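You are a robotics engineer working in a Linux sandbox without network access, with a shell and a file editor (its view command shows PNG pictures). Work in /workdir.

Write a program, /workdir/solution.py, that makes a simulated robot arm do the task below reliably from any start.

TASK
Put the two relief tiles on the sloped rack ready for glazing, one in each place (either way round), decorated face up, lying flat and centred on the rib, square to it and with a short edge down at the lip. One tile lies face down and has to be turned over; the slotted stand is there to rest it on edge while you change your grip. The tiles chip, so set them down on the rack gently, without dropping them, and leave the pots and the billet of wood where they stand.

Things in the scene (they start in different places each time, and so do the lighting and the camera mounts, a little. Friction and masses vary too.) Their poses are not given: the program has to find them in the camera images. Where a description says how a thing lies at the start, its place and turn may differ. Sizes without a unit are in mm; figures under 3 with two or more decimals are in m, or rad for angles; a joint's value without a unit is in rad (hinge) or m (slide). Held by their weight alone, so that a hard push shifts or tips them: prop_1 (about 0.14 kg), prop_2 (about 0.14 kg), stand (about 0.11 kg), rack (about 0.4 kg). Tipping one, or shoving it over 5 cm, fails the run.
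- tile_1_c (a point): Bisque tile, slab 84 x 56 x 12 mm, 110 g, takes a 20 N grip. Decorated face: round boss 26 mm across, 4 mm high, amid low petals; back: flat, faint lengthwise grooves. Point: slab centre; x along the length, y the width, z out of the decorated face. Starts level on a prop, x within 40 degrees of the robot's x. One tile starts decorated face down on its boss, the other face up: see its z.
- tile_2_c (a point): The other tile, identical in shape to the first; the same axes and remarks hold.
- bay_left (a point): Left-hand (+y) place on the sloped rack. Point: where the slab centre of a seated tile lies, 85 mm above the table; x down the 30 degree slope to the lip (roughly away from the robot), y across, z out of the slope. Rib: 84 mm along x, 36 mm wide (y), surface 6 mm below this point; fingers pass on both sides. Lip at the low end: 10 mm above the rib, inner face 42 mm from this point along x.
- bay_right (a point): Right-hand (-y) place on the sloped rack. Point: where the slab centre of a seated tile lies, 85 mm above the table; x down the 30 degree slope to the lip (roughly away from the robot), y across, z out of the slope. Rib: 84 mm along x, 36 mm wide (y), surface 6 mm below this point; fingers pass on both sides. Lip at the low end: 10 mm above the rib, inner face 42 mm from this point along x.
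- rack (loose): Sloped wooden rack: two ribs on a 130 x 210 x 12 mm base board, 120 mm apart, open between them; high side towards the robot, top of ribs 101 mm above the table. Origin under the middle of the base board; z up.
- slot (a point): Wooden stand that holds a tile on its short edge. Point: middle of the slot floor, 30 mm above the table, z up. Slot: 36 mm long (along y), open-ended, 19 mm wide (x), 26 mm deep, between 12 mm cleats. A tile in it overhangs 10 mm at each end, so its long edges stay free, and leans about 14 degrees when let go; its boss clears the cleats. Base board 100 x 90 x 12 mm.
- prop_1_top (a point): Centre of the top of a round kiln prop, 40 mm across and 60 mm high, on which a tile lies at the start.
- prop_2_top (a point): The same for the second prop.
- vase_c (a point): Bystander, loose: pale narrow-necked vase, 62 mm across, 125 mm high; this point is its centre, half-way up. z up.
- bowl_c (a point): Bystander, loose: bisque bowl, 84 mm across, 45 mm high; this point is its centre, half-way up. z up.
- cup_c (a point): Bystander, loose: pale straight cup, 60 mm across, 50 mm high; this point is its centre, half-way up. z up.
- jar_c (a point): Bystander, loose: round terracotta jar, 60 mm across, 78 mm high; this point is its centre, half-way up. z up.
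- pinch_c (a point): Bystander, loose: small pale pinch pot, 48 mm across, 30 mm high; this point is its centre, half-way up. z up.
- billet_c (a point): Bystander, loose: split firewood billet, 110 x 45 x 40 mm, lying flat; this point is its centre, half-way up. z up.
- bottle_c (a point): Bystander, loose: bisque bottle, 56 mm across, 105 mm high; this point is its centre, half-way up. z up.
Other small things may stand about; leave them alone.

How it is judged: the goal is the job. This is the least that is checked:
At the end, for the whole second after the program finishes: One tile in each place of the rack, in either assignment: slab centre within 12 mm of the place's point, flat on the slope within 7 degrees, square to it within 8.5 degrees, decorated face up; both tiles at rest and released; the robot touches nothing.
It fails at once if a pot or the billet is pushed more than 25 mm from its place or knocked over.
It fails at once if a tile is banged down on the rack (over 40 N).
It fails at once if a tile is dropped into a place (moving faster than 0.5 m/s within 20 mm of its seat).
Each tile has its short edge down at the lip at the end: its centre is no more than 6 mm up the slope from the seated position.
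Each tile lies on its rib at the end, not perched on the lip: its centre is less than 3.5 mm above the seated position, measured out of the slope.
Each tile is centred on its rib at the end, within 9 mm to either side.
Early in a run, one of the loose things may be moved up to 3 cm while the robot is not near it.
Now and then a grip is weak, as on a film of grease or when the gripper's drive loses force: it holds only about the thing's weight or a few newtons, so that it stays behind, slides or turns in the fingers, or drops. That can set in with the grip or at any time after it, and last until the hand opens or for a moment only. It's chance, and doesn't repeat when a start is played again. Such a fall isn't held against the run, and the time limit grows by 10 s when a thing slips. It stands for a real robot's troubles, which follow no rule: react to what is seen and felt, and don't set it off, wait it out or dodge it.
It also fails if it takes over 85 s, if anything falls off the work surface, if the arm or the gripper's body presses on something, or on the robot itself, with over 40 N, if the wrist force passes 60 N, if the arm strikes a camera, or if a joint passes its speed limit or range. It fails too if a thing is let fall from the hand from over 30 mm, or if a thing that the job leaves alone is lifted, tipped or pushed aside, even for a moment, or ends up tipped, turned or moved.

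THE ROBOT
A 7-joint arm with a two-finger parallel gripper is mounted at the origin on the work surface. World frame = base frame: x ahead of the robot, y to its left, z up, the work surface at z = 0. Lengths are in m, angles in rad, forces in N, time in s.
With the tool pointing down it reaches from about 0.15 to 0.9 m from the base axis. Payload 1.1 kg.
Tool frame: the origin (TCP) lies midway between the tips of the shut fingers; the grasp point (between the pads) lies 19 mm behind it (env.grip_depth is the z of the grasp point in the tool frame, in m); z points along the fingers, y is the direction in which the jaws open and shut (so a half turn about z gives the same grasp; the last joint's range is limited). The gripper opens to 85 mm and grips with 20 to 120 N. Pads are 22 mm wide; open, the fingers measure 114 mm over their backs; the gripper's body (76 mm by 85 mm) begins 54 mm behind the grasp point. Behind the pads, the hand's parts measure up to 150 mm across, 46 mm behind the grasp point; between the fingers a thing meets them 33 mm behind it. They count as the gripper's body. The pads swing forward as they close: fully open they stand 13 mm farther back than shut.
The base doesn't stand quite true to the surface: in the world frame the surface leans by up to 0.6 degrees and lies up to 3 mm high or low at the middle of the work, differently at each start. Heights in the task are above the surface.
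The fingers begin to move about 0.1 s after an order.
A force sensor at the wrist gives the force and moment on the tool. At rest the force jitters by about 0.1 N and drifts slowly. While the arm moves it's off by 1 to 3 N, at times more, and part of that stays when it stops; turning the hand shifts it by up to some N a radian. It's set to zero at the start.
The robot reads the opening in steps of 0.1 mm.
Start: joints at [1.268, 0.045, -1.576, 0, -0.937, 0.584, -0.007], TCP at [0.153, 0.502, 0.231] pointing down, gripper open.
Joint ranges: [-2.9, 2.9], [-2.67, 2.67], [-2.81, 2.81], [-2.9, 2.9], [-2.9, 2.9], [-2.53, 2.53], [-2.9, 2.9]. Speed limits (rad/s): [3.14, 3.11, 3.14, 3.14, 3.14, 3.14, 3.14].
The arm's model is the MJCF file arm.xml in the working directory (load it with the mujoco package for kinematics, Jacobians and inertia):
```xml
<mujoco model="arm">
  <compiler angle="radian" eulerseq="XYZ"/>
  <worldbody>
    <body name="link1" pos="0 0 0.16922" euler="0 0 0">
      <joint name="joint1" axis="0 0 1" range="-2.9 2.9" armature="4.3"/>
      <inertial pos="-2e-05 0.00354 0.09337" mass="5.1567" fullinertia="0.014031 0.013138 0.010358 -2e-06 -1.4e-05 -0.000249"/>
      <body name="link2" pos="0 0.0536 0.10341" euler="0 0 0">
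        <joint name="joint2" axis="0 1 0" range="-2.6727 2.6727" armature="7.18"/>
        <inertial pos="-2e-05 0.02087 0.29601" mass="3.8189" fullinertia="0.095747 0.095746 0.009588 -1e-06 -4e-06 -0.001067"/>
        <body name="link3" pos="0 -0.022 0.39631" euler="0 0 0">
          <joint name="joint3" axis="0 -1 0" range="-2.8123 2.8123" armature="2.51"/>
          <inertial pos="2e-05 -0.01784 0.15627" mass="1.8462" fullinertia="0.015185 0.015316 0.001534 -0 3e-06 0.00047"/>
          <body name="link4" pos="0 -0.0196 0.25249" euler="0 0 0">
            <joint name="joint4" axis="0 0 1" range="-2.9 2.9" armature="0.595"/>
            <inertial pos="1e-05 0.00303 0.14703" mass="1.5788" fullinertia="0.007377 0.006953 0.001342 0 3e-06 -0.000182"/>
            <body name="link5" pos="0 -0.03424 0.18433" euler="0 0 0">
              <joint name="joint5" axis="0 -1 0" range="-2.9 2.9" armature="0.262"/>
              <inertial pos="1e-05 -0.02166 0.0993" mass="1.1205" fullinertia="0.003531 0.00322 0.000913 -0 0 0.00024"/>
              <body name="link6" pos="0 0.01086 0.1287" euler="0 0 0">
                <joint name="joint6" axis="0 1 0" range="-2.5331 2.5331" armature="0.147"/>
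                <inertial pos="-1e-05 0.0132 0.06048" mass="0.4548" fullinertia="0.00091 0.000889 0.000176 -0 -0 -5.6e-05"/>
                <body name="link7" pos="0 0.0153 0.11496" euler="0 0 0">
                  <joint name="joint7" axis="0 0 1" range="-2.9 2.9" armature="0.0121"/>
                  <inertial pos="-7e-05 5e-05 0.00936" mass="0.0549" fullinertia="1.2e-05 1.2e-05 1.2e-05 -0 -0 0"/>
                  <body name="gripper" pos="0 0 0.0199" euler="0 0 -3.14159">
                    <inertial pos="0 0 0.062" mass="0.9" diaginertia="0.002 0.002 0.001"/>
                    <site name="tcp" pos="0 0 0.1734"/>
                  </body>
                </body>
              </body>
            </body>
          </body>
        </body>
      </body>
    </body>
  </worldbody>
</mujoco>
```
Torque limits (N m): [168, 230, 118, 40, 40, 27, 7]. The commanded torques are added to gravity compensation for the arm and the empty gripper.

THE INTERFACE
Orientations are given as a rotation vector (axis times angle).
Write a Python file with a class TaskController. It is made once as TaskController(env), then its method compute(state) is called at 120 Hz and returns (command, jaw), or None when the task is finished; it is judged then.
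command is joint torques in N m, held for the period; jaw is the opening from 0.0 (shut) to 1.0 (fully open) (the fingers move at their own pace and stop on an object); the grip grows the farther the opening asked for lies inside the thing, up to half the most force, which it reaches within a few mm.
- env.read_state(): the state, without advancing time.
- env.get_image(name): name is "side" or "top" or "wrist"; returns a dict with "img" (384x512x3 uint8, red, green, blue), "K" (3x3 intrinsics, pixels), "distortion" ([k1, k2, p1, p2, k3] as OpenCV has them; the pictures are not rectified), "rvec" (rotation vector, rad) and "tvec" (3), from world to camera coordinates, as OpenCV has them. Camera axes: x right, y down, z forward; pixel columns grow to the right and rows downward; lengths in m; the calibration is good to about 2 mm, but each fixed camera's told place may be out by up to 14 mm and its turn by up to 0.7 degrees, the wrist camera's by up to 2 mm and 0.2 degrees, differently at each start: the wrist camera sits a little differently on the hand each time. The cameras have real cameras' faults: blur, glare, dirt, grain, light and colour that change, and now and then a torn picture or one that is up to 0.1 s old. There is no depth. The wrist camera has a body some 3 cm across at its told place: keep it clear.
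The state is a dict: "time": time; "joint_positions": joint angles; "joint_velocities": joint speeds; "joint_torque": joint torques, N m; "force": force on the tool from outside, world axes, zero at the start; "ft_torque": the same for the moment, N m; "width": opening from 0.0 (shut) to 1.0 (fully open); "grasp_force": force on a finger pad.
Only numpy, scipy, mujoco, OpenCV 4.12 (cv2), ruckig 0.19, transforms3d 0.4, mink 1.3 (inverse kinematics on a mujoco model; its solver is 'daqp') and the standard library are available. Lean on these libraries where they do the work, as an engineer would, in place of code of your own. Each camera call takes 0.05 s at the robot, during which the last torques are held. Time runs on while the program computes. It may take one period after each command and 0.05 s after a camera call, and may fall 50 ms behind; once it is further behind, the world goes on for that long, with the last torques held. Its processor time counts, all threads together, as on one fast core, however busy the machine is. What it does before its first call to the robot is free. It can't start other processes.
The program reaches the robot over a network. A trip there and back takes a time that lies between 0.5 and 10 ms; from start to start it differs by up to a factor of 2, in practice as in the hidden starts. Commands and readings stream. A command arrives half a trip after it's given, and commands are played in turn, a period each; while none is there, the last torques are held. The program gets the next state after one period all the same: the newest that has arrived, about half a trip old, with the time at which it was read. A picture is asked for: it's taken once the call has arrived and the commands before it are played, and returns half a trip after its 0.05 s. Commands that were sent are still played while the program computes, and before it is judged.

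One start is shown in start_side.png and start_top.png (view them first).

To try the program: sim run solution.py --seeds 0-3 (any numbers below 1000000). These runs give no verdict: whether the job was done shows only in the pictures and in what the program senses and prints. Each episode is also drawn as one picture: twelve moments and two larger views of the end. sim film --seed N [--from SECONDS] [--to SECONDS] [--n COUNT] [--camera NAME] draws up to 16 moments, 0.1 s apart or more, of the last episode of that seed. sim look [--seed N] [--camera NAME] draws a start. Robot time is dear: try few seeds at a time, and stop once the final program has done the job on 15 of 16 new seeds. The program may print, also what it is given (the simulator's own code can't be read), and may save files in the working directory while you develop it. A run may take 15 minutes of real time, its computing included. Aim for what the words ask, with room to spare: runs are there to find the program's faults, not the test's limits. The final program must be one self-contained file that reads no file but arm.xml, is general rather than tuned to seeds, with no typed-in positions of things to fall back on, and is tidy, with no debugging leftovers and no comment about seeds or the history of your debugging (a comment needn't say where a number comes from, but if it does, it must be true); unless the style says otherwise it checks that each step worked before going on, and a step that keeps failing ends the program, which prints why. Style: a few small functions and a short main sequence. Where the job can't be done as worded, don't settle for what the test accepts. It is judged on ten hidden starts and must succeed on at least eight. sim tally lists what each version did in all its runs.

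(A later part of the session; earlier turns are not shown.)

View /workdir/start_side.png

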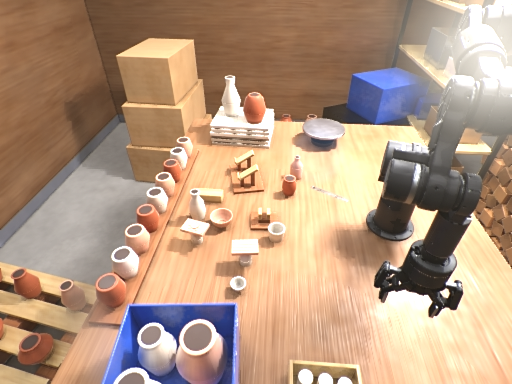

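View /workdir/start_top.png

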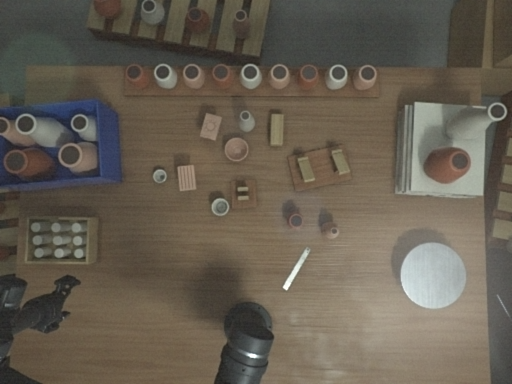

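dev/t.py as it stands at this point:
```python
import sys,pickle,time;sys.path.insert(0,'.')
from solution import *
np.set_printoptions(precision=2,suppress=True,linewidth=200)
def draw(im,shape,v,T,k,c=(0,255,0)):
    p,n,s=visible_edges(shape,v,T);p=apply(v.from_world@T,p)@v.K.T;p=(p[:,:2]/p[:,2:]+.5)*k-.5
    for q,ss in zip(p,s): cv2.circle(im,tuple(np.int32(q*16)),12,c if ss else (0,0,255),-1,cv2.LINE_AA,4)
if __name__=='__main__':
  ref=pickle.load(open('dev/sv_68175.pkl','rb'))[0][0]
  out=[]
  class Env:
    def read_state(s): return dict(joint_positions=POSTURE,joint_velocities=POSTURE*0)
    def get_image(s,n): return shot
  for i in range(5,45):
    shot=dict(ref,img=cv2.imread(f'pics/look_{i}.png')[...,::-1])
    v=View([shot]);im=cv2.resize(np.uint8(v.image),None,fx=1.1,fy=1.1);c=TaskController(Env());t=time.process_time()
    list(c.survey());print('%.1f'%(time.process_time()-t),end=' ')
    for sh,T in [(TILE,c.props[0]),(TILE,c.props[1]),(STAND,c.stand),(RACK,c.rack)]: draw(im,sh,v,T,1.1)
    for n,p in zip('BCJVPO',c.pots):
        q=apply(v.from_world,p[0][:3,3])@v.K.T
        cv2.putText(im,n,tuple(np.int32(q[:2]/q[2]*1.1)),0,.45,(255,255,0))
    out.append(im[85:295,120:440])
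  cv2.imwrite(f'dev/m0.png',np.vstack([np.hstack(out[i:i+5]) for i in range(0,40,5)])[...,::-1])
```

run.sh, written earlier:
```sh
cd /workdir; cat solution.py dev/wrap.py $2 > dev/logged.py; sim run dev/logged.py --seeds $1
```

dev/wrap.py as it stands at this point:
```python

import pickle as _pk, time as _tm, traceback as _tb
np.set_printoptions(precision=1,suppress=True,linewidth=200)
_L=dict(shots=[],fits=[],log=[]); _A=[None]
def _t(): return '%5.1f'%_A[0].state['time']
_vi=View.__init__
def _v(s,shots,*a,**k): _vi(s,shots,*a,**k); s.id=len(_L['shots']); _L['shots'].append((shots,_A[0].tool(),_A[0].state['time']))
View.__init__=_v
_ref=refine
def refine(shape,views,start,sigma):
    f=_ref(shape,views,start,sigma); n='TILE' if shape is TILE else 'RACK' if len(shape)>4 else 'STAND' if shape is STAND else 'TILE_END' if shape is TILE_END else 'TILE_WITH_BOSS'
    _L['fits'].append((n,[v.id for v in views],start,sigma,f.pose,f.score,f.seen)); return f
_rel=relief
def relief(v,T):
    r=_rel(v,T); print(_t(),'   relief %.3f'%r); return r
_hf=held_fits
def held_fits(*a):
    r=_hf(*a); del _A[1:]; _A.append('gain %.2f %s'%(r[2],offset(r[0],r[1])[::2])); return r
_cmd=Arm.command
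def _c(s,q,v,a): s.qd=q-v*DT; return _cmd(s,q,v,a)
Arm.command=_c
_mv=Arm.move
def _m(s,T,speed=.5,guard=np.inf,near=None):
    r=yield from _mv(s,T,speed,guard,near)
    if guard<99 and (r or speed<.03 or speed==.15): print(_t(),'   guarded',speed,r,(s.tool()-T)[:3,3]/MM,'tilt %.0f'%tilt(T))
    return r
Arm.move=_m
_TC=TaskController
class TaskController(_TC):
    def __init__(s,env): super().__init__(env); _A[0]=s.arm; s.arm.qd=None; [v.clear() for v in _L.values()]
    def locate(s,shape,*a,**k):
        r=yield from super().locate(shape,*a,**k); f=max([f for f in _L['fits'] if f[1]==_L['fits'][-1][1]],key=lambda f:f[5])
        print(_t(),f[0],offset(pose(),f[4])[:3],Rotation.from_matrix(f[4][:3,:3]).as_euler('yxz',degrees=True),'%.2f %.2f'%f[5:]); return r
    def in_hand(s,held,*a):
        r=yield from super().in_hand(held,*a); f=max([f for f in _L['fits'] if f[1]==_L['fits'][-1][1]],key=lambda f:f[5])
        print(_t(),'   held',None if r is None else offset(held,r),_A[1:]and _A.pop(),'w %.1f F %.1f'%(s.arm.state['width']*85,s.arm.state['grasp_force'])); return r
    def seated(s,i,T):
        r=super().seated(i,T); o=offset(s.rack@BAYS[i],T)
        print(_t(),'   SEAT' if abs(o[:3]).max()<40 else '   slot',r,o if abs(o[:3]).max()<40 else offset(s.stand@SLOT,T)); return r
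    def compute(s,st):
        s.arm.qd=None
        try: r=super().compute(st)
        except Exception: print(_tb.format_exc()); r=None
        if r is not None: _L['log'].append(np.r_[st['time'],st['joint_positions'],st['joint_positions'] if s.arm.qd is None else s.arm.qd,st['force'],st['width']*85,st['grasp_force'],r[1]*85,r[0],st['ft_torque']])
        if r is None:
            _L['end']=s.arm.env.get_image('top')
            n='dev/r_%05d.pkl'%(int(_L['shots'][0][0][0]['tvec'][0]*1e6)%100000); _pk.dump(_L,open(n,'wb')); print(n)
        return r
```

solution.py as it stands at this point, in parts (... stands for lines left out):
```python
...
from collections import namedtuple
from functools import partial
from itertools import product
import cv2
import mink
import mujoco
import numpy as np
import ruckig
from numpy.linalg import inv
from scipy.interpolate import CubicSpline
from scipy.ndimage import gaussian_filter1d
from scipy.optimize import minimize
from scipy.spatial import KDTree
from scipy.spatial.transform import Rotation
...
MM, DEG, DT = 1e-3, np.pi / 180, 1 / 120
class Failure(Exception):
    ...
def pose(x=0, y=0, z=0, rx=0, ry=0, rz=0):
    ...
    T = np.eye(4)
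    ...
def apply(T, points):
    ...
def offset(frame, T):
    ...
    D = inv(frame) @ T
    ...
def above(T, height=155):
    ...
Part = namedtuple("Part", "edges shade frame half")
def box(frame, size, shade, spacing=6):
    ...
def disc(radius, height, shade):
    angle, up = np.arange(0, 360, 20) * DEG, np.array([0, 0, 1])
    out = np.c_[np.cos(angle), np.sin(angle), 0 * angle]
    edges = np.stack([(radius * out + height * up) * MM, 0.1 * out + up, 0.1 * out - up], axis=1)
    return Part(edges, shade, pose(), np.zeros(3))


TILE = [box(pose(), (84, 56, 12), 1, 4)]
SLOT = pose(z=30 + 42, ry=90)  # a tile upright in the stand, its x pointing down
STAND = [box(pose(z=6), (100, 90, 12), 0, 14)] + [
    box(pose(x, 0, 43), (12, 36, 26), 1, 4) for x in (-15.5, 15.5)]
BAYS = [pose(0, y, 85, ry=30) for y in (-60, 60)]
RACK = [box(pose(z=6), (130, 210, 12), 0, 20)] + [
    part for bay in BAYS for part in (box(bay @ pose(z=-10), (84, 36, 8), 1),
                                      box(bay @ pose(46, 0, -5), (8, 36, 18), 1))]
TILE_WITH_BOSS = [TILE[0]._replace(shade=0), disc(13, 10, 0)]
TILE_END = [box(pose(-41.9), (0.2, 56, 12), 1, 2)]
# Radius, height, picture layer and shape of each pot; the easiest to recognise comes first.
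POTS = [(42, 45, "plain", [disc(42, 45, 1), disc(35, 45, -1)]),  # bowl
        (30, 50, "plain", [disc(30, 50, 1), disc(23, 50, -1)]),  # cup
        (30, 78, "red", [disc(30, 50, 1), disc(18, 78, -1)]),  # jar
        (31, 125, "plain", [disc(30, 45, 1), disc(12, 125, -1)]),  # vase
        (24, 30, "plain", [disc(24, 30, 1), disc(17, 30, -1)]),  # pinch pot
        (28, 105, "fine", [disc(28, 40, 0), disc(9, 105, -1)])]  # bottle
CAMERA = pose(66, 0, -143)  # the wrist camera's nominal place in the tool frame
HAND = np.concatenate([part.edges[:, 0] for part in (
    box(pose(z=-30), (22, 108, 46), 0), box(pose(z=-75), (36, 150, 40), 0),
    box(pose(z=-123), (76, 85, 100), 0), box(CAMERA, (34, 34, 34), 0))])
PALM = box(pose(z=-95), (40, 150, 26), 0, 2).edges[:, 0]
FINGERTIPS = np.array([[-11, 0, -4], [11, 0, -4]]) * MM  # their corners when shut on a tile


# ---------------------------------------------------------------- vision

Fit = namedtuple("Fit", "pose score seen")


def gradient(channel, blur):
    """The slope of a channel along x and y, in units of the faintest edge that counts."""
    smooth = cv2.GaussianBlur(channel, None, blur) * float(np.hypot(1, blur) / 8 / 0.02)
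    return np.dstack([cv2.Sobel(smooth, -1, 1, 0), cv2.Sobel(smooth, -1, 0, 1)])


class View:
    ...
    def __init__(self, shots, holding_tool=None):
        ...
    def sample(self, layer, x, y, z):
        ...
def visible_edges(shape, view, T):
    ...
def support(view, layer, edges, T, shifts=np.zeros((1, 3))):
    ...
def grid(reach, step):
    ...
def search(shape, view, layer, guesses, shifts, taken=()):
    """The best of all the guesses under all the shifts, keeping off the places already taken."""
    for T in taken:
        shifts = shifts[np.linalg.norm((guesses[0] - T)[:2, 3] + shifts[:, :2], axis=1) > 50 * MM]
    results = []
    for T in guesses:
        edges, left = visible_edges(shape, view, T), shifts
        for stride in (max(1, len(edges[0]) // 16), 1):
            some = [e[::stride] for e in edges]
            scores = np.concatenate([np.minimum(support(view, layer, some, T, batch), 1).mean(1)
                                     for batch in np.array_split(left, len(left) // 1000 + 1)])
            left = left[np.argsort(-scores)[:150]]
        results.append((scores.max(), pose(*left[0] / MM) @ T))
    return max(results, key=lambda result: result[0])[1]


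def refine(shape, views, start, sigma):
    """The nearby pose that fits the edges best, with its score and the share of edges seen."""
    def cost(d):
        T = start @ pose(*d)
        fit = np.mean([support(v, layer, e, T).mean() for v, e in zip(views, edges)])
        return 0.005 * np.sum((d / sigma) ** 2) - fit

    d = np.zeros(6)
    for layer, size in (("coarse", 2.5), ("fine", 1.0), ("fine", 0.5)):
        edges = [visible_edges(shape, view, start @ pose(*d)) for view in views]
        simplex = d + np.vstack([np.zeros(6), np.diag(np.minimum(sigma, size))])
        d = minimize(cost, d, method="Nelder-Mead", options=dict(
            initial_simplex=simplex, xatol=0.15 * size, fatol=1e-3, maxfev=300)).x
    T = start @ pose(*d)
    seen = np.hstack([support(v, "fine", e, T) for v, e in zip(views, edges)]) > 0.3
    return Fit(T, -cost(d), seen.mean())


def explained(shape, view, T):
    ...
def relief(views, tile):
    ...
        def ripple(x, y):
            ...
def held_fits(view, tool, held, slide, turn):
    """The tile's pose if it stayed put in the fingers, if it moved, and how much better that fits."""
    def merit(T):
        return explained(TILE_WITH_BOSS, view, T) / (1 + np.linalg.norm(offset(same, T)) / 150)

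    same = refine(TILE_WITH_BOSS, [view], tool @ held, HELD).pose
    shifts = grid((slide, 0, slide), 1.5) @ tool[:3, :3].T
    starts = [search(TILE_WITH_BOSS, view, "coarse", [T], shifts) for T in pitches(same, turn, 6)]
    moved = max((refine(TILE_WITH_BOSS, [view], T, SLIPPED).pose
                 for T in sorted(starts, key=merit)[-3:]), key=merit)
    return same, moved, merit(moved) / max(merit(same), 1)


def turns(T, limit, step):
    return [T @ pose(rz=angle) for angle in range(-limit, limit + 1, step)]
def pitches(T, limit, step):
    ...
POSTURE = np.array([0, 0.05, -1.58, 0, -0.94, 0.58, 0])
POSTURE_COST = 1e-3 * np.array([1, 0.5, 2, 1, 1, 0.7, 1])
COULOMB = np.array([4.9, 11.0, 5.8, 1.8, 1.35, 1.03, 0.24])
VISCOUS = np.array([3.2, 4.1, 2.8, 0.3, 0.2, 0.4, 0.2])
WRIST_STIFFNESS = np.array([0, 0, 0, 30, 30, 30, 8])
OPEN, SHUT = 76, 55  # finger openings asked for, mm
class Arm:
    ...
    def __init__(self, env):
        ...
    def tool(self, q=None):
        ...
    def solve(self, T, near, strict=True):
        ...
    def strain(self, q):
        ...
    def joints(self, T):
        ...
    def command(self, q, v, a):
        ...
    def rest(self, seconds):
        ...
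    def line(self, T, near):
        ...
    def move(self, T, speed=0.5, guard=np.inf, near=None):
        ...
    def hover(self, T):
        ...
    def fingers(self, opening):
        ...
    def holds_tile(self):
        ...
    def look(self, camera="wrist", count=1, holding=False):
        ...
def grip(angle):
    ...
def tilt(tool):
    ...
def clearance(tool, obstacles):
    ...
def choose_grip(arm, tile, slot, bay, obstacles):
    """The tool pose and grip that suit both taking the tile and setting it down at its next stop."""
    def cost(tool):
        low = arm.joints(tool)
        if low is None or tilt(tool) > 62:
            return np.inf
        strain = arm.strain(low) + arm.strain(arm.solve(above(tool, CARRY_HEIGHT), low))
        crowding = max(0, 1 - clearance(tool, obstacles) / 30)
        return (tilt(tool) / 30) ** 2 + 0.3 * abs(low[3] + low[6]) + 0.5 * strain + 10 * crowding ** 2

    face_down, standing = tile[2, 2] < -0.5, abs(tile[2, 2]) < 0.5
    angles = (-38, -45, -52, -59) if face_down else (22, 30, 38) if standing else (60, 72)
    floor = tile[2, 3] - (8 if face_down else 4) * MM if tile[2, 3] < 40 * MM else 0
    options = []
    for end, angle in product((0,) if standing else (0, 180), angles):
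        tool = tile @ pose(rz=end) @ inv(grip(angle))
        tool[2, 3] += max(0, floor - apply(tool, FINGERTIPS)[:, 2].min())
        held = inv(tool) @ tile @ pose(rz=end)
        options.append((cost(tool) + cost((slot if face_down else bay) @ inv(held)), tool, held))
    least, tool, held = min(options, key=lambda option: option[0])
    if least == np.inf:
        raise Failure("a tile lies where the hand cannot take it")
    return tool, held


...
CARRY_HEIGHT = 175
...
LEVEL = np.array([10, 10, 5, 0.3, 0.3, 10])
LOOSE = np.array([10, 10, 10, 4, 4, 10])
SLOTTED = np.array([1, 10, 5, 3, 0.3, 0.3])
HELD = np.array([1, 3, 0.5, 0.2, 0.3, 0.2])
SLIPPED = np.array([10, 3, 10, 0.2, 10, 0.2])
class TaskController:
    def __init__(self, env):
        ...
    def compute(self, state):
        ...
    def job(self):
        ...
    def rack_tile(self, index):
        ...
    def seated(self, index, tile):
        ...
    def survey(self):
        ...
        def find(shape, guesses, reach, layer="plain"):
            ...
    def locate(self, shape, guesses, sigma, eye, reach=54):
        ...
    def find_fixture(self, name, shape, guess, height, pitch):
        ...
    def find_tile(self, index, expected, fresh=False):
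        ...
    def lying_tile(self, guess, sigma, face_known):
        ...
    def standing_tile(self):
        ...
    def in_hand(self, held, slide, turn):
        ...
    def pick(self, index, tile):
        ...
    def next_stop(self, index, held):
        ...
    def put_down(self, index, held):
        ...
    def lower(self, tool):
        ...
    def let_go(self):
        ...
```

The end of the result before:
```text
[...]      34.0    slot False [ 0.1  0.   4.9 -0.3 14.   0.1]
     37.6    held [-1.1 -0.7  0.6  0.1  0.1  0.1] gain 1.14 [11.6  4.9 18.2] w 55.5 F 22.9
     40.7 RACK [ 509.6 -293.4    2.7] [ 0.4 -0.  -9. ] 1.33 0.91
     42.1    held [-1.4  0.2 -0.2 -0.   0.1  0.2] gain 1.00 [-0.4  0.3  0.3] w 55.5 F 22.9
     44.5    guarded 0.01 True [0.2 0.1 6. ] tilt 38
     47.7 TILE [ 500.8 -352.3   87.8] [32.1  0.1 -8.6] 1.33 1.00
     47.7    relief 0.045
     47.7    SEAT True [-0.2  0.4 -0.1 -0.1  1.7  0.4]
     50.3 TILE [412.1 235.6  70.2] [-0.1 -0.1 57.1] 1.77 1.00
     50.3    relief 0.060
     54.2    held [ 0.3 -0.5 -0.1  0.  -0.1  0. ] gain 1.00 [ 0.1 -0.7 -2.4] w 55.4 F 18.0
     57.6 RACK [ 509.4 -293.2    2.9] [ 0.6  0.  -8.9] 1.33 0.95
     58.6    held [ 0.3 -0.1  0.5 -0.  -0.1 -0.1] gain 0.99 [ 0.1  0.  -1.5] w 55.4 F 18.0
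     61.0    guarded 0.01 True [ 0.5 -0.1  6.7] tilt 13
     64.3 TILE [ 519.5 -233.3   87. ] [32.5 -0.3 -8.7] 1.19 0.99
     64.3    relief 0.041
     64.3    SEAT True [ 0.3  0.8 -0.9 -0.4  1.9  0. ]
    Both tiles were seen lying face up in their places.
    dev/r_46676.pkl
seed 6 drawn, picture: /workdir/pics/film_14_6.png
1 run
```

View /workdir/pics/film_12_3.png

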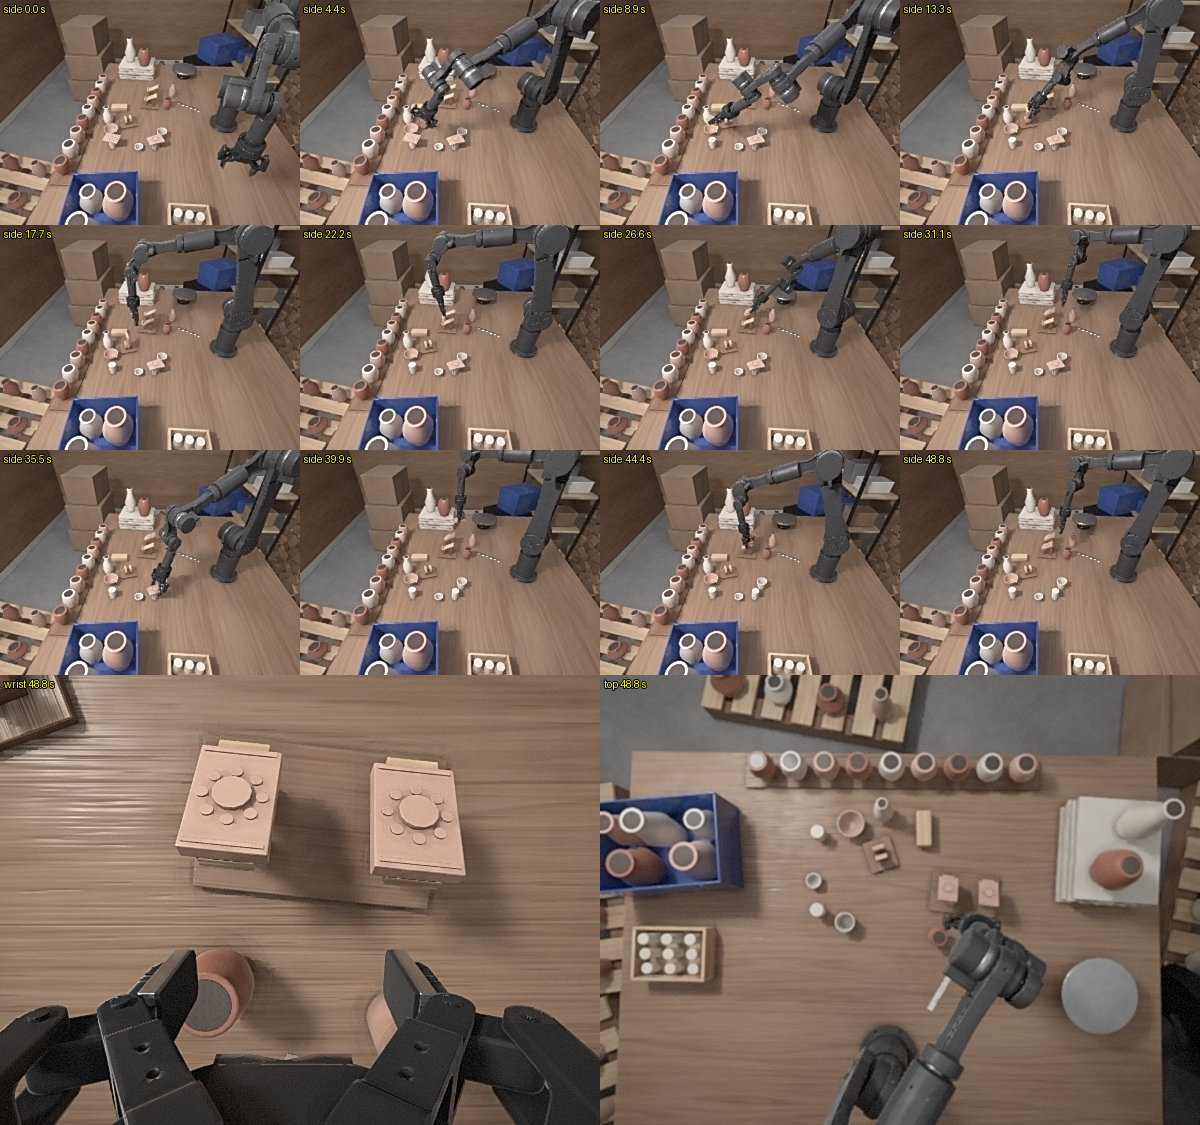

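```bash
cd /workdir; python - <<'E'
import pickle,numpy as np
L=np.array(pickle.load(open('dev/r_66361.pkl','rb'))['log']);f=np.linalg.norm(L[:,15:18],axis=1);print(L[f>9,0].round(1)[::4],f.max())
E
cat > dev/i3.py <<'E'

_T2=TaskController
class TaskController(_T2):
    k=0
    def pick(s,i,t):
        h=yield from super().pick(i,t)
        s.k+=1;D=pose(*[(4,0,3),(-5,0,4),(3,0,-5)][s.k%3],ry=[20,-25,18][s.k%3]);print('INJECT expect',offset(D,pose()))
        return h if h is None else h@D
E
cat > dev/i4.py <<'E'

_T2=TaskController
class TaskController(_T2):
    k=0;weak=None
    def pick(s,i,t):
        h=yield from super().pick(i,t)
        s.k+=1
        if s.k==1: s.weak=55.5;print('INJECT weak')
        return h
    def compute(s,st):
        r=super().compute(st)
        if r is not None and s.weak is not None:
            if s.arm.opening>56.5: s.weak=None
            else:
                s.weak=max(55,s.weak+np.clip(.004*(st['grasp_force']-.6),-.01,.01));r=(r[0],s.weak/85)
        return r
E
sh dev/run.sh 7 dev/i3.py | grep -v -e 'guarded 0.15 False' -e relief; sh dev/run.sh 8 dev/i4.py | grep -v -e 'guarded 0.15 False'
```

```text
[52.2 52.2 52.3 52.3 52.4 52.4] 15.805277897058692
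seed 7: ran (32.83 s, 2.97 s of it while the program computed)
  peaks (forces smoothed over 0.04 s; joint_speed as a share of its limit): {'wrist_N': 5.86, 'joint_speed': 0.57}
  printed:
      3.5 TILE [476.9 371.5  69.7] [  0.    0.  -18.2] 1.76 0.98
      7.1    held [ 0.2  0.6  0.1 -0.  -0.2  0. ] gain 1.04 [ 0.  -0.1 -2.8] w 55.4 F 18.6
    INJECT expect [ 2.8  0.  -5.7  0.  25.   0. ]
     11.0 RACK [ 489.1 -379.9   -0.2] [-0.1  0.2  3.4] 1.73 0.90
    The tile has shifted in the fingers.
     12.6    held [  6.6   0.8 -12.7  -0.   -5.3   0.2] gain 3.19 [  5.7 -12.7  -5.4] w 55.4 F 18.6
     13.9    guarded 0.06 True [-0.   0.2  7.1] tilt 42
     16.7 RACK [ 489.1 -379.8   -0.9] [-0.4  0.4  3.3] 1.86 0.98
     18.1    held [-0.1  0.7 -0.1  0.1 -0.1 -0. ] gain 1.26 [-3.1  7.6 24.8] w 55.4 F 18.6
     19.5    guarded 0.06 True [0.1 0.2 6.8] tilt 42
     22.3 RACK [ 488.9 -379.7   -0.9] [-0.4  0.5  3. ] 1.85 0.97
     23.6    held [-0.   0.2 -0.5  0.1 -0.1 -0.1] gain 0.85 [  2.5  -5.3 -10.1] w 55.4 F 18.6
     25.0    guarded 0.06 True [-0.1 -0.1  5.8] tilt 42
     27.8 RACK [ 488.8 -379.5   -0.9] [-0.5  0.7  2.9] 1.85 0.98
     29.2    held [-0.  -0.2  0.1  0.  -0.2 -0. ] gain 1.27 [-2.8  8.1 23.6] w 55.4 F 18.6
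     30.6    guarded 0.06 True [-0.1  0.   5.5] tilt 42
    Stopped: a tile cannot be set down.
    dev/r_71354.pkl
seed 7 drawn, picture: /workdir/pics/film_15_7.png
1 run
seed 8: ran (80.57 s, 4.12 s of it while the program computed)
  peaks (forces smoothed over 0.04 s; joint_speed as a share of its limit): {'wrist_N': 8.6, 'joint_speed': 0.58}
  printed:
      3.1 TILE [402.4 214.   65.8] [  0.    0.1 -23.9] 2.13 0.99
      3.1    relief 0.087
      6.8    held [ 0.2  0.4 -0.1 -0.  -0.1  0.1] gain 1.01 [ 0.1 -0.5 -1.9] w 55.4 F 18.3
    INJECT weak
     10.2 RACK [ 539.5 -313.7    0.6] [-0.  -0.1 -3.4] 1.54 0.98
     11.4    held None [] w 55.1 F 0.0
    The tile has fallen from the fingers.
    A tile is not where it should be; looking for it on the table.
     18.3 TILE [ 251.7 -126.6    9.7] [-0.8 -1.7 37.5] 2.46 1.00
     18.3    relief -0.110
     18.3    slot False [  62.3  -83.4 -284.3  113.8   20.3  116. ]
     23.2    held [ 2.5  0.5 -1.1  0.4 -0.6  0.1] gain 1.00 [ 0.   0.  -0.1] w 55.4 F 17.3
     26.8 STAND [503.3  40.6  -1.3] [ 0.2  0.  13.8] 1.69 0.96
     28.0    held [-0.8  0.  -0.2  0.3 -0.2  0.1] gain 1.01 [-0.4 -0.1 -0.1] w 55.4 F 17.4
     30.6    guarded 0.01 True [ 0.2 -0.1  6.2] tilt 44
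     34.0 TILE_END [503.5  40.5  71.5] [90.2 -0.  12.4] 1.95 0.97
     34.0    slot False [-0.8 -0.1 -0.   1.3  0.  -0. ]
     37.5    held [-1.3  0.6 -0.1  0.1  0.1  0.1] gain 1.00 [0.4 0.3 2. ] w 55.4 F 20.6
     40.5 RACK [ 539.3 -313.7    0.7] [-0.  -0.1 -3.3] 1.54 0.97
     41.7    held [ 0.6 -0.   0.2 -0.  -0.3  0.1] gain 1.02 [ 0.2 -0.5 -1.2] w 55.4 F 20.6
     44.3    guarded 0.01 True [0.5 0.  4.9] tilt 22
     47.3 TILE [ 536.6 -373.7   84.4] [31.9  0.3 -3.9] 1.52 1.00
     47.3    relief 0.044
     47.3    SEAT True [ 1.4 -0.3 -0.8  0.7  1.9 -0.2]
     49.8 TILE [623.  161.6  69.4] [-0.   0.1 -1.2] 2.12 1.00
     49.8    relief -0.104
     53.7    held [-0.4  0.5 -0.1  0.1  0.3 -0.1] gain 0.99 [0.1 0.2 0.2] w 55.4 F 18.9
     57.3 STAND [503.4  40.6  -1.9] [ 0.2  0.1 13.9] 1.68 0.97
     59.1    held [-0.6  0.1 -0.2  0.1 -0.3 -0. ] gain 1.00 [-0.2 -0.1 -0.2] w 55.4 F 19.0
     61.6    guarded 0.01 True [0.5 0.1 7.4] tilt 52
     65.8 TILE_END [503.9  40.7  71.4] [90.2  0.1 13.4] 1.98 0.99
     65.8    slot False [-1.4  0.1  0.3  0.6  0.   0. ]
     69.3    held [-1.1  0.7  0.1  0.  -0.1 -0. ] gain 1.05 [ 0.1 -0.1 -1. ] w 55.4 F 20.6
     72.3 RACK [ 539.2 -313.9    0.5] [ 0.  -0.1 -3.5] 1.52 0.98
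     73.5    held [ 2.4 -0.2  0.5 -0.  -0.1 -0. ] gain 1.21 [-0.5 -1.4 -3.3] w 55.4 F 20.6
     76.0    guarded 0.01 True [0.4 0.2 6.1] tilt 22
     79.0 TILE [ 544.4 -254.    84.6] [31.7  0.4 -4. ] 1.52 1.00
     79.0    relief 0.044
     79.0    SEAT True [ 1.7 -0.2  0.1  0.8  1.7 -0.2]
    Both tiles were seen lying face up in their places.
    dev/r_57833.pkl
seed 8 drawn, picture: /workdir/pics/film_16_8.png
1 run
```

```bash
cd /workdir; python - <<'E'
s=open('solution.py').read()
def rep(a,b,new):
    global s
    i=s.index(a);j=s.index(b,i) if b else len(s);s=s[:i]+new+s[j:]
rep('    def merit(T):','def turns','''    def merit(T):
        slid = np.linalg.norm(offset(same, T) * [1, 1, 1, 0, 0.15, 0])
        return explained(TILE_WITH_BOSS, view, T) / (1 + slid / 120)

    same = refine(TILE_WITH_BOSS, [view], tool @ held, HELD).pose
    shifts = grid((slide, 0, slide), 1.5) @ tool[:3, :3].T
    starts = [search(TILE_WITH_BOSS, view, "fine", [T], shifts) for T in pitches(same, turn, 6)]
    moved = max((refine(TILE_WITH_BOSS, [view], T, SLIPPED, FINE_STAGES).pose
                 for T in sorted(starts, key=merit)[-4:]), key=merit)
    return same, moved, merit(moved) / max(merit(same), 1)


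''')
s=s.replace("def refine(shape, views, start, sigma):","def refine(shape, views, start, sigma, stages=((\"coarse\", 2.5),) + FINE_STAGES):").replace('in (("coarse", 2.5), ("fine", 1.0), ("fine", 0.5)):','in stages:')
s=s.replace('''"pose score seen")
''','''"pose score seen")
FINE_STAGES = (("fine", 1.0), ("fine", 0.5))  # picture layer and first step of each round of a fit
''')
s=s.replace("(8 if face_down else 4)","(7 if face_down else 3)")
open('solution.py','w').write(s)
E
sed -i 's/def refine(shape,views,start,sigma):/def refine(shape,views,start,sigma,*a):/; s/_ref(shape,views,start,sigma)/_ref(shape,views,start,sigma,*a)/' dev/wrap.py
cat > dev/t5.py <<'E'
from t import *
import glob
from multiprocessing import Pool
def work(f):
  L=pickle.load(open(f,'rb'));done=set();o=[];rng=np.random.default_rng(1)
  for n,ids,start,sg,P,sc,seen in L['fits']:
    if len(ids)>1 or ids[0] in done: continue
    done.add(ids[0]);sh,tool,t=L['shots'][ids[0]];v=View(sh,tool);pick=tool[2,3]<.12;a=(12,12) if pick else (21,60)
    if '71354' in f:
        if pick: H=inv(tool)@start
        start=tool@H
    ref,B,g=held_fits(v,tool,inv(tool)@start,*a);res=['%s b%3.0f %.2f'%('pick ' if pick else 'hover',np.degrees(np.arctan2(*(inv(tool)@ref)[::2,0])),g)]
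    for G in [pose(z=9)@ref] if pick else [ref@pose(rng.uniform(-9,9),0,rng.uniform(-9,9),ry=r) for r in (-40,-22,-10,10,22,40)]:
        s,b,g=held_fits(v,tool,inv(tool)@G,*a);e=offset(ref,b if g>1.25 else s)[::2]
        res.append('%.1f %s'%(min(g,9),'ok' if (abs(e)<(3,3,7)).all() else np.round(e).astype(int)))
    o.append(f[6:11]+' '+' | '.join(res))
  return o
print(*sorted(sum(Pool(4).map(work,[f for f in glob.glob('dev/r_?????.pkl') if '62432' not in f]),[]),key=lambda s:s[6:16]),sep='\n')
E
OPENBLAS_NUM_THREADS=1 python dev/t5.py
```

```text
51612 hover b 22 1.00 | 2.4 ok | 1.7 ok | 1.5 ok | 3.2 ok | 2.2 ok | 4.0 ok
46676 hover b 22 0.99 | 2.0 ok | 1.7 ok | 1.4 ok | 2.5 ok | 2.2 ok | 2.6 [ 9  2 16]
99384 hover b 30 1.06 | 2.4 ok | 2.5 ok | 1.9 ok | 3.2 ok | 2.6 ok | 4.1 [ 4 11 28]
66402 hover b 30 1.00 | 1.9 ok | 1.6 ok | 1.9 ok | 2.3 ok | 4.2 ok | 2.2 [-9 11  4]
57008 hover b 30 1.02 | 1.9 ok | 1.1 [  3  -3 -22] | 1.3 [  1   2 -14] | 1.5 ok | 2.4 ok | 3.1 [  9 -13  -8]
68175 hover b 30 1.01 | 2.2 ok | 1.5 ok | 1.8 ok | 3.0 ok | 7.2 ok | 7.4 ok
57833 hover b 38 1.02 | 1.8 ok | 1.7 ok | 1.4 ok | 3.8 ok | 6.0 ok | 5.6 ok
57833 hover b 38 1.24 | 2.3 ok | 1.6 ok | 2.1 [ 1 -1 -8] | 1.8 ok | 1.9 [-4  5 -7] | 6.0 ok
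77595 hover b 38 1.05 | 1.9 ok | 1.5 ok | 2.0 ok | 1.5 ok | 2.9 ok | 4.9 ok
89772 hover b 38 1.01 | 2.6 ok | 1.3 ok | 1.3 ok | 1.8 ok | 2.9 ok | 3.6 ok
93602 hover b 38 1.10 | 1.8 ok | 1.3 ok | 1.6 ok | 1.7 ok | 3.3 ok | 5.1 ok
66361 hover b 38 1.03 | 2.0 ok | 1.7 ok | 1.3 ok | 2.0 ok | 5.3 ok | 5.5 ok
40520 hover b 38 1.03 | 1.5 [  2  -3 -11] | 1.1 [  4  -3 -22] | 1.1 [ -5   9 -10] | 1.4 [  2  -3 -11] | 2.4 [  2  -3 -11] | 4.9 ok
46676 hover b 72 1.00 | 1.4 [ 1 -1 -7] | 1.3 ok | 2.1 [1 1 9] | 1.8 ok | 1.4 [-1  6  2] | 2.9 ok
99384 hover b 72 1.00 | 1.4 [ 19  21 -34] | 3.3 [ 2 -9  2] | 2.1 ok | 2.0 ok | 2.9 ok | 7.1 [ 2 -9 -1]
77595 hover b 72 1.06 | 2.7 ok | 2.5 [  8  -1 -33] | 1.1 [  1  -2 -10] | 1.3 ok | 2.6 ok | 8.8 ok
89772 hover b 72 1.00 | 2.8 ok | 1.7 [-3  5 22] | 1.9 ok | 1.9 ok | 1.7 ok | 1.5 [ 0  2 16]
66402 hover b 72 1.06 | 2.3 [-1 15 -8] | 2.1 [ 0 12 16] | 2.1 ok | 2.9 ok | 3.2 ok | 2.1 [ -2  17 -21]
93602 hover b 72 1.06 | 1.4 [ 14  14 -51] | 2.0 [  0   5 -28] | 1.1 [  1  -1 -10] | 1.9 ok | 2.6 ok | 4.4 ok
71354 hover b 72 1.04 | 2.1 ok | 2.7 [  7   0 -34] | 1.9 ok | 2.1 ok | 2.2 [  7  -4 -31] | 3.3 [  2 -10  -6]
71354 hover b 72 1.04 | 9.0 ok | 2.7 ok | 2.3 ok | 2.4 ok | 2.3 ok | 5.0 ok
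71354 hover b 72 1.03 | 1.4 ok | 1.4 ok | 2.1 [  1  -5 -20] | 1.8 ok | 1.8 ok | 6.9 ok
71354 hover b 72 1.07 | 9.0 ok | 1.4 ok | 2.0 ok | 1.9 ok | 2.2 ok | 3.5 [ 1 16 22]
71354 hover b 72 1.03 | 9.0 ok | 1.5 [ 0  5 10] | 2.5 [ 1  0 -7] | 1.8 [ 2 -9 -6] | 3.5 ok | 1.9 [  3 -19  -4]
66361 hover b 72 1.03 | 1.6 ok | 1.5 ok | 2.9 ok | 1.8 ok | 1.2 [ 2  5 22] | 2.6 [-1 14 11]
40520 hover b 72 1.01 | 1.4 [  9   9 -40] | 2.8 [ 0 10 11] | 1.1 [  1  -1 -10] | 1.7 ok | 2.5 ok | 3.3 [23 -3 10]
57008 hover b 72 1.03 | 2.3 ok | 3.2 [-1 16 15] | 1.9 ok | 2.1 ok | 2.9 ok | 3.2 [-1 12 12]
68175 hover b 72 1.06 | 2.7 [ 15  16 -52] | 3.0 [  1  -2 -25] | 1.9 ok | 2.4 ok | 2.4 ok | 1.9 [  2 -11  -1]
51612 hover b 73 1.04 | 1.6 ok | 1.6 ok | 4.8 ok | 1.9 ok | 1.7 ok | 2.4 [-1 13 11]
77595 hover b-38 0.99 | 2.2 ok | 5.9 ok | 9.0 ok | 3.6 ok | 2.2 ok | 3.8 ok
66361 hover b-38 1.00 | 2.8 ok | 2.4 [-1  4 -7] | 5.6 ok | 1.2 [ 9 -4  9] | 6.8 [ -6 -10  12] | 7.0 ok
40520 hover b-38 1.00 | 2.3 ok | 6.3 ok | 9.0 ok | 3.0 [-9 -2 -1] | 1.3 [ -2  12 -32] | 2.9 ok
51612 hover b-39 1.00 | 2.7 ok | 1.5 ok | 9.0 ok | 2.1 ok | 6.4 ok | 8.1 ok
46676 hover b-39 1.00 | 2.3 ok | 3.6 ok | 7.3 ok | 1.2 [ 9 -3  9] | 3.1 [ -7 -10  10] | 3.0 ok
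57833 hover b-44 1.01 | 1.7 [ 8  5 -2] | 4.9 ok | 3.9 ok | 2.5 ok | 6.8 [ 0 -7 10] | 6.4 ok
89772 hover b-45 1.00 | 5.1 ok | 3.2 ok | 5.3 ok | 3.5 ok | 2.7 ok | 5.8 ok
66402 hover b-45 1.00 | 4.1 [10  3  1] | 3.5 ok | 6.5 ok | 6.8 ok | 2.9 ok | 7.1 ok
68175 hover b-45 1.01 | 6.1 [-7 -5  3] | 2.7 [-11  -4  -2] | 9.0 [-8 -3 -1] | 3.8 ok | 2.5 [-7 -3 -1] | 9.0 ok
57008 hover b-46 1.00 | 3.2 ok | 2.3 ok | 9.0 ok | 3.6 ok | 3.2 [-8 -4 -1] | 3.8 ok
57833 hover b-52 1.01 | 6.0 ok | 9.0 ok | 3.0 [  7  17 -15] | 1.7 ok | 9.0 [ 6  5 -1] | 9.0 [ 5  5 -1]
99384 hover b-52 1.00 | 2.8 ok | 9.0 ok | 9.0 ok | 4.5 [-5 -2 -1] | 2.4 ok | 9.0 ok
93602 hover b-52 1.00 | 1.5 [ 9  7 -2] | 2.3 [-8 -4 -2] | 4.8 ok | 4.8 ok | 2.1 [-4 -2 -1] | 4.0 [10  8 -2]
51612 pick  b 22 1.00 | 1.6 ok
46676 pick  b 22 1.04 | 1.5 [0 4 6]
57008 pick  b 29 0.99 | 1.4 ok
99384 pick  b 30 1.22 | 1.8 ok
66402 pick  b 30 0.99 | 1.8 ok
68175 pick  b 30 1.02 | 1.6 ok
57833 pick  b 38 1.01 | 1.7 ok
57833 pick  b 38 1.05 | 1.7 ok
77595 pick  b 38 1.01 | 1.7 ok
89772 pick  b 38 1.04 | 1.5 ok
93602 pick  b 38 1.21 | 1.0 [-4  0  0]
66361 pick  b 38 1.20 | 1.7 [-1  0 -8]
40520 pick  b 38 1.03 | 1.2 [-8  0  0]
51612 pick  b 72 1.05 | 1.3 ok
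46676 pick  b 72 1.01 | 1.3 ok
57833 pick  b 72 1.02 | 1.5 ok
99384 pick  b 72 1.04 | 1.6 ok
77595 pick  b 72 1.07 | 1.7 ok
89772 pick  b 72 1.00 | 1.5 ok
66402 pick  b 72 1.02 | 1.5 ok
93602 pick  b 72 1.05 | 1.7 ok
71354 pick  b 72 1.06 | 1.4 ok
66361 pick  b 72 1.02 | 1.3 ok
66361 pick  b 72 1.00 | 1.4 ok
40520 pick  b 72 1.02 | 1.7 ok
57008 pick  b 72 1.04 | 1.3 ok
68175 pick  b 72 1.05 | 1.6 ok
46676 pick  b-38 1.02 | 2.0 ok
77595 pick  b-38 1.00 | 1.8 ok
66361 pick  b-38 1.00 | 1.5 ok
40520 pick  b-38 1.00 | 1.4 ok
51612 pick  b-39 0.98 | 1.3 [8 2 1]
46676 pick  b-39 1.00 | 4.3 ok
57833 pick  b-44 1.00 | 5.4 ok
89772 pick  b-45 1.00 | 2.2 ok
68175 pick  b-45 1.00 | 2.6 ok
66402 pick  b-46 1.00 | 2.9 [-9 -8  5]
57008 pick  b-46 1.01 | 2.0 ok
57833 pick  b-52 0.99 | 4.7 [ -9 -14  12]
99384 pick  b-52 1.00 | 1.7 [  0  -9 -13]
93602 pick  b-53 1.00 | 3.9 [-7 -8  5]
```

```bash
cd /workdir; cat > dev/t6.py <<'E'
from t import *
import glob
A={1:[],-1:[]}
x,y=np.meshgrid(np.arange(-50,50,.125),np.arange(-35,35,.125))
for f in glob.glob('dev/r_?????.pkl'):
  L=pickle.load(open(f,'rb'))
  for n,ids,start,sg,P,sc,seen in L['fits']:
    if n=='TILE' and len(ids)==2 and P[2,2]>.99 and seen>.97:
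      vs=[View(L['shots'][i][0]) for i in ids]
      for v in vs: A[np.sign(relief(vs,P))].append(v.sample('tone',*apply(v.from_world@P,np.dstack([x,y,0*x+6])*MM).transpose(2,0,1)))
cv2.imwrite('dev/m.png',np.hstack([cv2.normalize(np.mean(a,0),None,-100,255,cv2.NORM_MINMAX).clip(0,255).astype('u1') for a in A.values()]))
E
python dev/t6.py
```

View /workdir/dev/m.png

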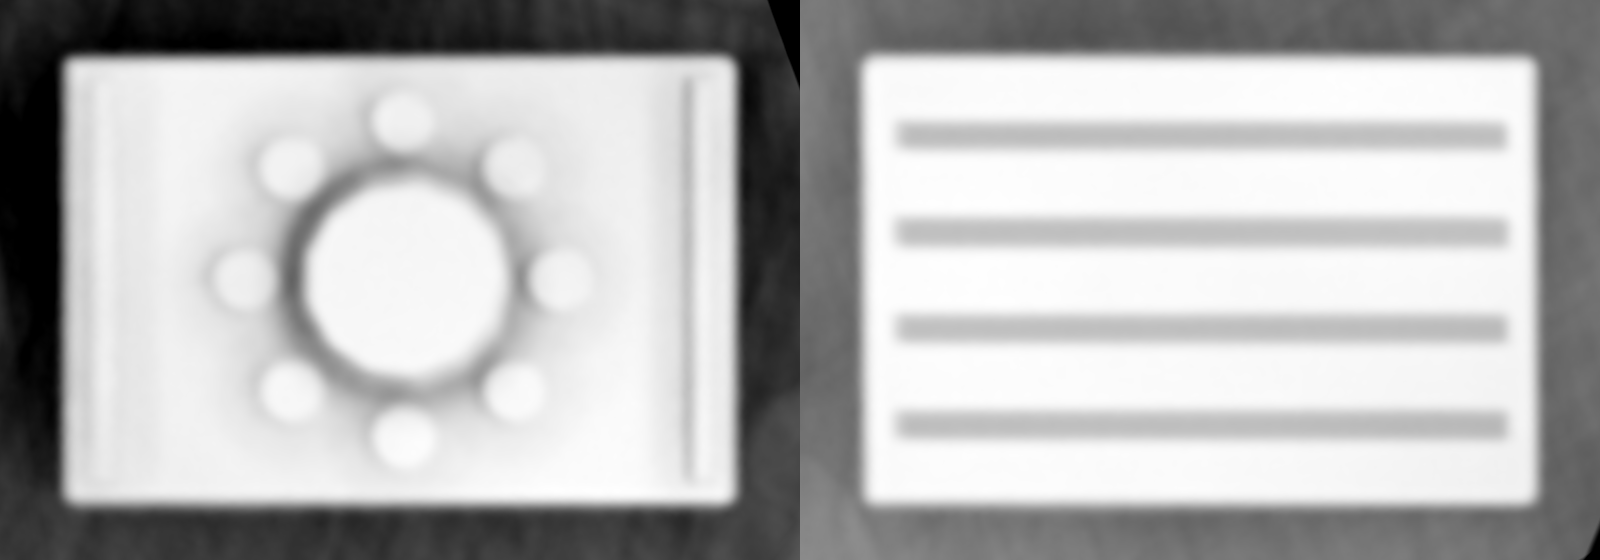

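```bash
cd /workdir; python - <<'E'
s=open('solution.py').read()
def rep(a,b,new):
    global s
    i=s.index(a);j=s.index(b,i) if b else len(s);s=s[:i]+new+s[j:]
rep('def disc(','TILE = ','''def marks(points, outward, height, shade):
    """The outlines of flat, level patches, from (x, y) points and outward directions."""
    rows = [[(x * MM, y * MM, height * MM), (u / 10, v / 10, 1), (u / 10, v / 10, -1)]
            for (x, y), (u, v) in zip(points, outward)]
    return Part(np.array(rows), shade, pose(), np.zeros(3))


def ring(count):
    angle = np.arange(count) * 2 * np.pi / count
    return np.c_[np.cos(angle), np.sin(angle)]


def disc(radius, height, shade):
    return marks(radius * ring(18), ring(18), height, shade)


''')
rep('TILE_WITH_BOSS = ','TILE_END','''PETALS = [(20 * centre + 4 * out, out) for centre, out in product(ring(8), ring(6))]
GROOVES = [((x, y + 1.7 * side), (0, side))
           for x, y, side in product(range(-35, 36, 14), (-18, -6, 6, 18), (-1, 1))]
TILE_CLOSE_UP = [TILE[0]._replace(shade=0), disc(13, 10, 1),
                 marks(*zip(*PETALS), 7.5, 1), marks(*zip(*GROOVES), -6.1, -1)]
''')
s=s.replace('TILE_WITH_BOSS','TILE_CLOSE_UP').replace("for T in pitches(same, turn, 6)","\n              for T in pitches(tool @ held, turn, 6)").replace("shifts) \n","shifts)\n")
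s=s.replace("left = left[np.argsort(-scores)[:150]]","left = left[np.argsort(-scores)[:400]]")
open('solution.py','w').write(s)
E
sed -i 's/TILE_WITH_BOSS/TILE_CLOSE_UP/g' dev/*.py
export OPENBLAS_NUM_THREADS=1;time python dev/t5.py > dev/o.txt; cat dev/o.txt; grep -o '\[' dev/o.txt | wc -l
sed -i 's/view, "fine", \[T\], shifts/view, "coarse", [T], shifts/' solution.py;  python dev/t5.py > dev/o2.txt; grep -o '\[' dev/o2.txt | wc -l
```

```text
51612 hover b 22 1.00 | 4.1 ok | 4.5 ok | 2.1 ok | 9.0 ok | 3.6 ok | 6.0 ok
46676 hover b 22 1.04 | 2.9 ok | 2.6 ok | 1.9 ok | 4.9 ok | 3.0 ok | 3.1 ok
99384 hover b 30 1.01 | 3.2 ok | 3.3 ok | 4.3 ok | 3.0 ok | 5.0 ok | 9.0 ok
66402 hover b 30 1.00 | 2.9 ok | 2.8 ok | 3.3 ok | 2.7 ok | 8.9 ok | 5.8 ok
57008 hover b 30 1.02 | 2.5 ok | 2.1 ok | 2.6 ok | 2.7 ok | 3.7 ok | 9.0 ok
68175 hover b 30 1.00 | 3.8 ok | 2.2 ok | 2.9 ok | 3.0 ok | 9.0 ok | 9.0 ok
57833 hover b 38 1.01 | 4.4 ok | 3.1 ok | 2.6 ok | 9.0 ok | 9.0 ok | 9.0 ok
57833 hover b 38 1.00 | 4.0 ok | 2.9 ok | 2.5 ok | 1.7 ok | 6.8 ok | 9.0 ok
77595 hover b 38 1.02 | 3.6 ok | 2.1 ok | 4.0 ok | 1.8 ok | 4.6 ok | 9.0 ok
89772 hover b 38 1.02 | 4.3 ok | 1.4 ok | 2.3 ok | 3.0 ok | 4.8 ok | 5.6 ok
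93602 hover b 38 1.02 | 2.8 ok | 2.9 ok | 3.0 ok | 2.5 ok | 4.7 ok | 8.7 ok
66361 hover b 38 1.01 | 6.1 ok | 3.0 ok | 3.0 ok | 2.2 ok | 9.0 ok | 7.5 ok
40520 hover b 38 1.05 | 2.5 ok | 1.6 [ 3 -4 -9] | 2.3 ok | 1.5 [ 4 -4 -9] | 3.7 ok | 7.0 ok
51612 hover b 72 1.03 | 2.1 ok | 2.1 ok | 9.0 ok | 3.5 ok | 3.0 ok | 9.0 ok
46676 hover b 72 1.05 | 1.9 ok | 1.4 ok | 3.7 ok | 2.6 ok | 2.6 ok | 4.5 ok
99384 hover b 72 1.00 | 5.8 ok | 9.0 ok | 3.8 ok | 4.7 ok | 3.0 ok | 9.0 ok
77595 hover b 72 1.05 | 5.0 ok | 9.0 ok | 1.1 [  1  -1 -10] | 1.4 ok | 4.8 ok | 9.0 ok
89772 hover b 72 1.03 | 4.8 ok | 4.5 ok | 1.2 [  1  -1 -10] | 5.6 ok | 2.6 ok | 3.5 ok
66402 hover b 72 1.03 | 9.0 ok | 7.8 ok | 3.5 ok | 6.4 ok | 2.1 ok | 8.5 ok
93602 hover b 72 1.07 | 4.1 ok | 6.1 ok | 1.1 [  1  -1 -10] | 3.4 ok | 4.3 ok | 6.3 ok
71354 hover b 72 1.02 | 3.6 ok | 9.0 ok | 1.2 [  1  -1 -10] | 3.0 ok | 3.8 ok | 9.0 ok
71354 hover b 72 1.03 | 9.0 ok | 2.5 ok | 4.6 ok | 1.6 ok | 4.7 ok | 9.0 ok
71354 hover b 72 1.06 | 1.9 ok | 1.8 ok | 8.0 ok | 3.9 ok | 3.6 ok | 9.0 ok
71354 hover b 72 1.05 | 9.0 [ 1  0 -7] | 1.9 [ 1  0 -7] | 1.4 ok | 1.6 [ 1  0 -7] | 3.9 ok | 9.0 ok
71354 hover b 72 1.05 | 9.0 ok | 2.0 ok | 7.6 ok | 1.9 ok | 5.4 ok | 9.0 ok
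66361 hover b 72 1.03 | 2.7 ok | 2.0 ok | 4.6 ok | 1.4 ok | 3.4 ok | 9.0 ok
40520 hover b 72 1.00 | 3.1 ok | 5.7 ok | 1.1 [  1  -1 -10] | 1.5 ok | 3.8 ok | 6.6 ok
57008 hover b 72 1.01 | 9.0 ok | 9.0 ok | 1.2 [  1  -1 -10] | 3.8 ok | 6.0 ok | 8.1 ok
68175 hover b 72 1.06 | 6.3 ok | 7.1 ok | 1.2 [  0  -1 -10] | 3.5 ok | 5.8 ok | 5.5 ok
46676 hover b-38 1.00 | 2.6 ok | 4.5 ok | 7.0 ok | 1.7 ok | 2.6 ok | 2.8 ok
77595 hover b-38 1.01 | 2.1 ok | 4.5 ok | 9.0 ok | 3.5 ok | 2.5 ok | 5.2 ok
66361 hover b-38 1.00 | 3.7 ok | 2.0 ok | 5.6 ok | 2.0 ok | 5.2 ok | 9.0 ok
40520 hover b-38 1.00 | 2.3 ok | 5.0 ok | 3.0 ok | 2.9 ok | 2.1 ok | 3.9 ok
51612 hover b-39 1.00 | 2.9 ok | 3.4 ok | 9.0 ok | 2.2 ok | 5.7 ok | 9.0 ok
57833 hover b-44 1.01 | 2.6 ok | 5.9 ok | 7.0 ok | 2.6 ok | 9.0 ok | 9.0 ok
89772 hover b-45 1.00 | 6.4 ok | 3.3 ok | 5.4 ok | 3.6 ok | 3.2 ok | 7.3 ok
66402 hover b-45 1.01 | 7.1 ok | 4.2 ok | 7.1 ok | 5.6 ok | 3.3 ok | 9.0 ok
68175 hover b-45 1.01 | 9.0 ok | 4.1 ok | 9.0 ok | 3.6 ok | 4.6 ok | 9.0 ok
57008 hover b-46 1.02 | 3.7 ok | 3.8 ok | 9.0 ok | 2.8 ok | 4.9 ok | 5.3 ok
57833 hover b-52 1.00 | 9.0 ok | 9.0 ok | 8.7 ok | 1.9 ok | 9.0 ok | 9.0 ok
99384 hover b-52 1.00 | 9.0 ok | 9.0 ok | 9.0 ok | 4.6 ok | 2.9 ok | 9.0 ok
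93602 hover b-52 1.00 | 3.2 ok | 3.6 ok | 3.7 ok | 1.4 ok | 3.0 ok | 5.9 ok
51612 pick  b 22 1.01 | 2.5 ok
46676 pick  b 22 1.01 | 1.6 ok
57008 pick  b 29 1.02 | 3.2 ok
99384 pick  b 30 1.03 | 3.3 ok
66402 pick  b 30 1.01 | 3.0 ok
68175 pick  b 30 1.00 | 2.9 ok
57833 pick  b 38 1.05 | 2.6 ok
57833 pick  b 38 1.04 | 2.6 ok
77595 pick  b 38 1.01 | 3.0 ok
89772 pick  b 38 1.02 | 2.4 ok
93602 pick  b 38 1.00 | 2.0 ok
66361 pick  b 38 1.12 | 2.6 [ 1  0 -8]
40520 pick  b 38 1.05 | 2.2 ok
51612 pick  b 72 1.03 | 2.2 ok
46676 pick  b 72 1.01 | 1.9 ok
57833 pick  b 72 1.04 | 2.2 ok
99384 pick  b 72 1.04 | 2.2 ok
77595 pick  b 72 1.02 | 3.0 ok
89772 pick  b 72 1.01 | 2.1 ok
66402 pick  b 72 1.06 | 2.2 ok
93602 pick  b 72 1.02 | 3.0 ok
71354 pick  b 72 1.03 | 2.3 ok
66361 pick  b 72 1.02 | 1.9 ok
66361 pick  b 72 0.99 | 2.2 ok
40520 pick  b 72 1.01 | 2.9 ok
57008 pick  b 72 1.03 | 2.3 ok
68175 pick  b 72 1.07 | 1.9 ok
46676 pick  b-38 1.00 | 3.5 ok
46676 pick  b-38 1.00 | 4.7 ok
77595 pick  b-38 1.00 | 1.9 ok
66361 pick  b-38 1.00 | 2.0 ok
40520 pick  b-38 1.00 | 1.6 ok
51612 pick  b-39 0.98 | 5.5 ok
57833 pick  b-44 1.00 | 9.0 ok
89772 pick  b-45 1.00 | 2.7 ok
66402 pick  b-45 1.01 | 7.0 ok
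57008 pick  b-45 1.01 | 3.5 ok
68175 pick  b-45 1.00 | 3.2 ok
57833 pick  b-52 0.99 | 4.8 ok
99384 pick  b-52 1.04 | 6.5 ok
93602 pick  b-52 0.99 | 8.4 ok
13
17

real	0m42.557s
user	2m15.096s
sys	0m10.643s
```

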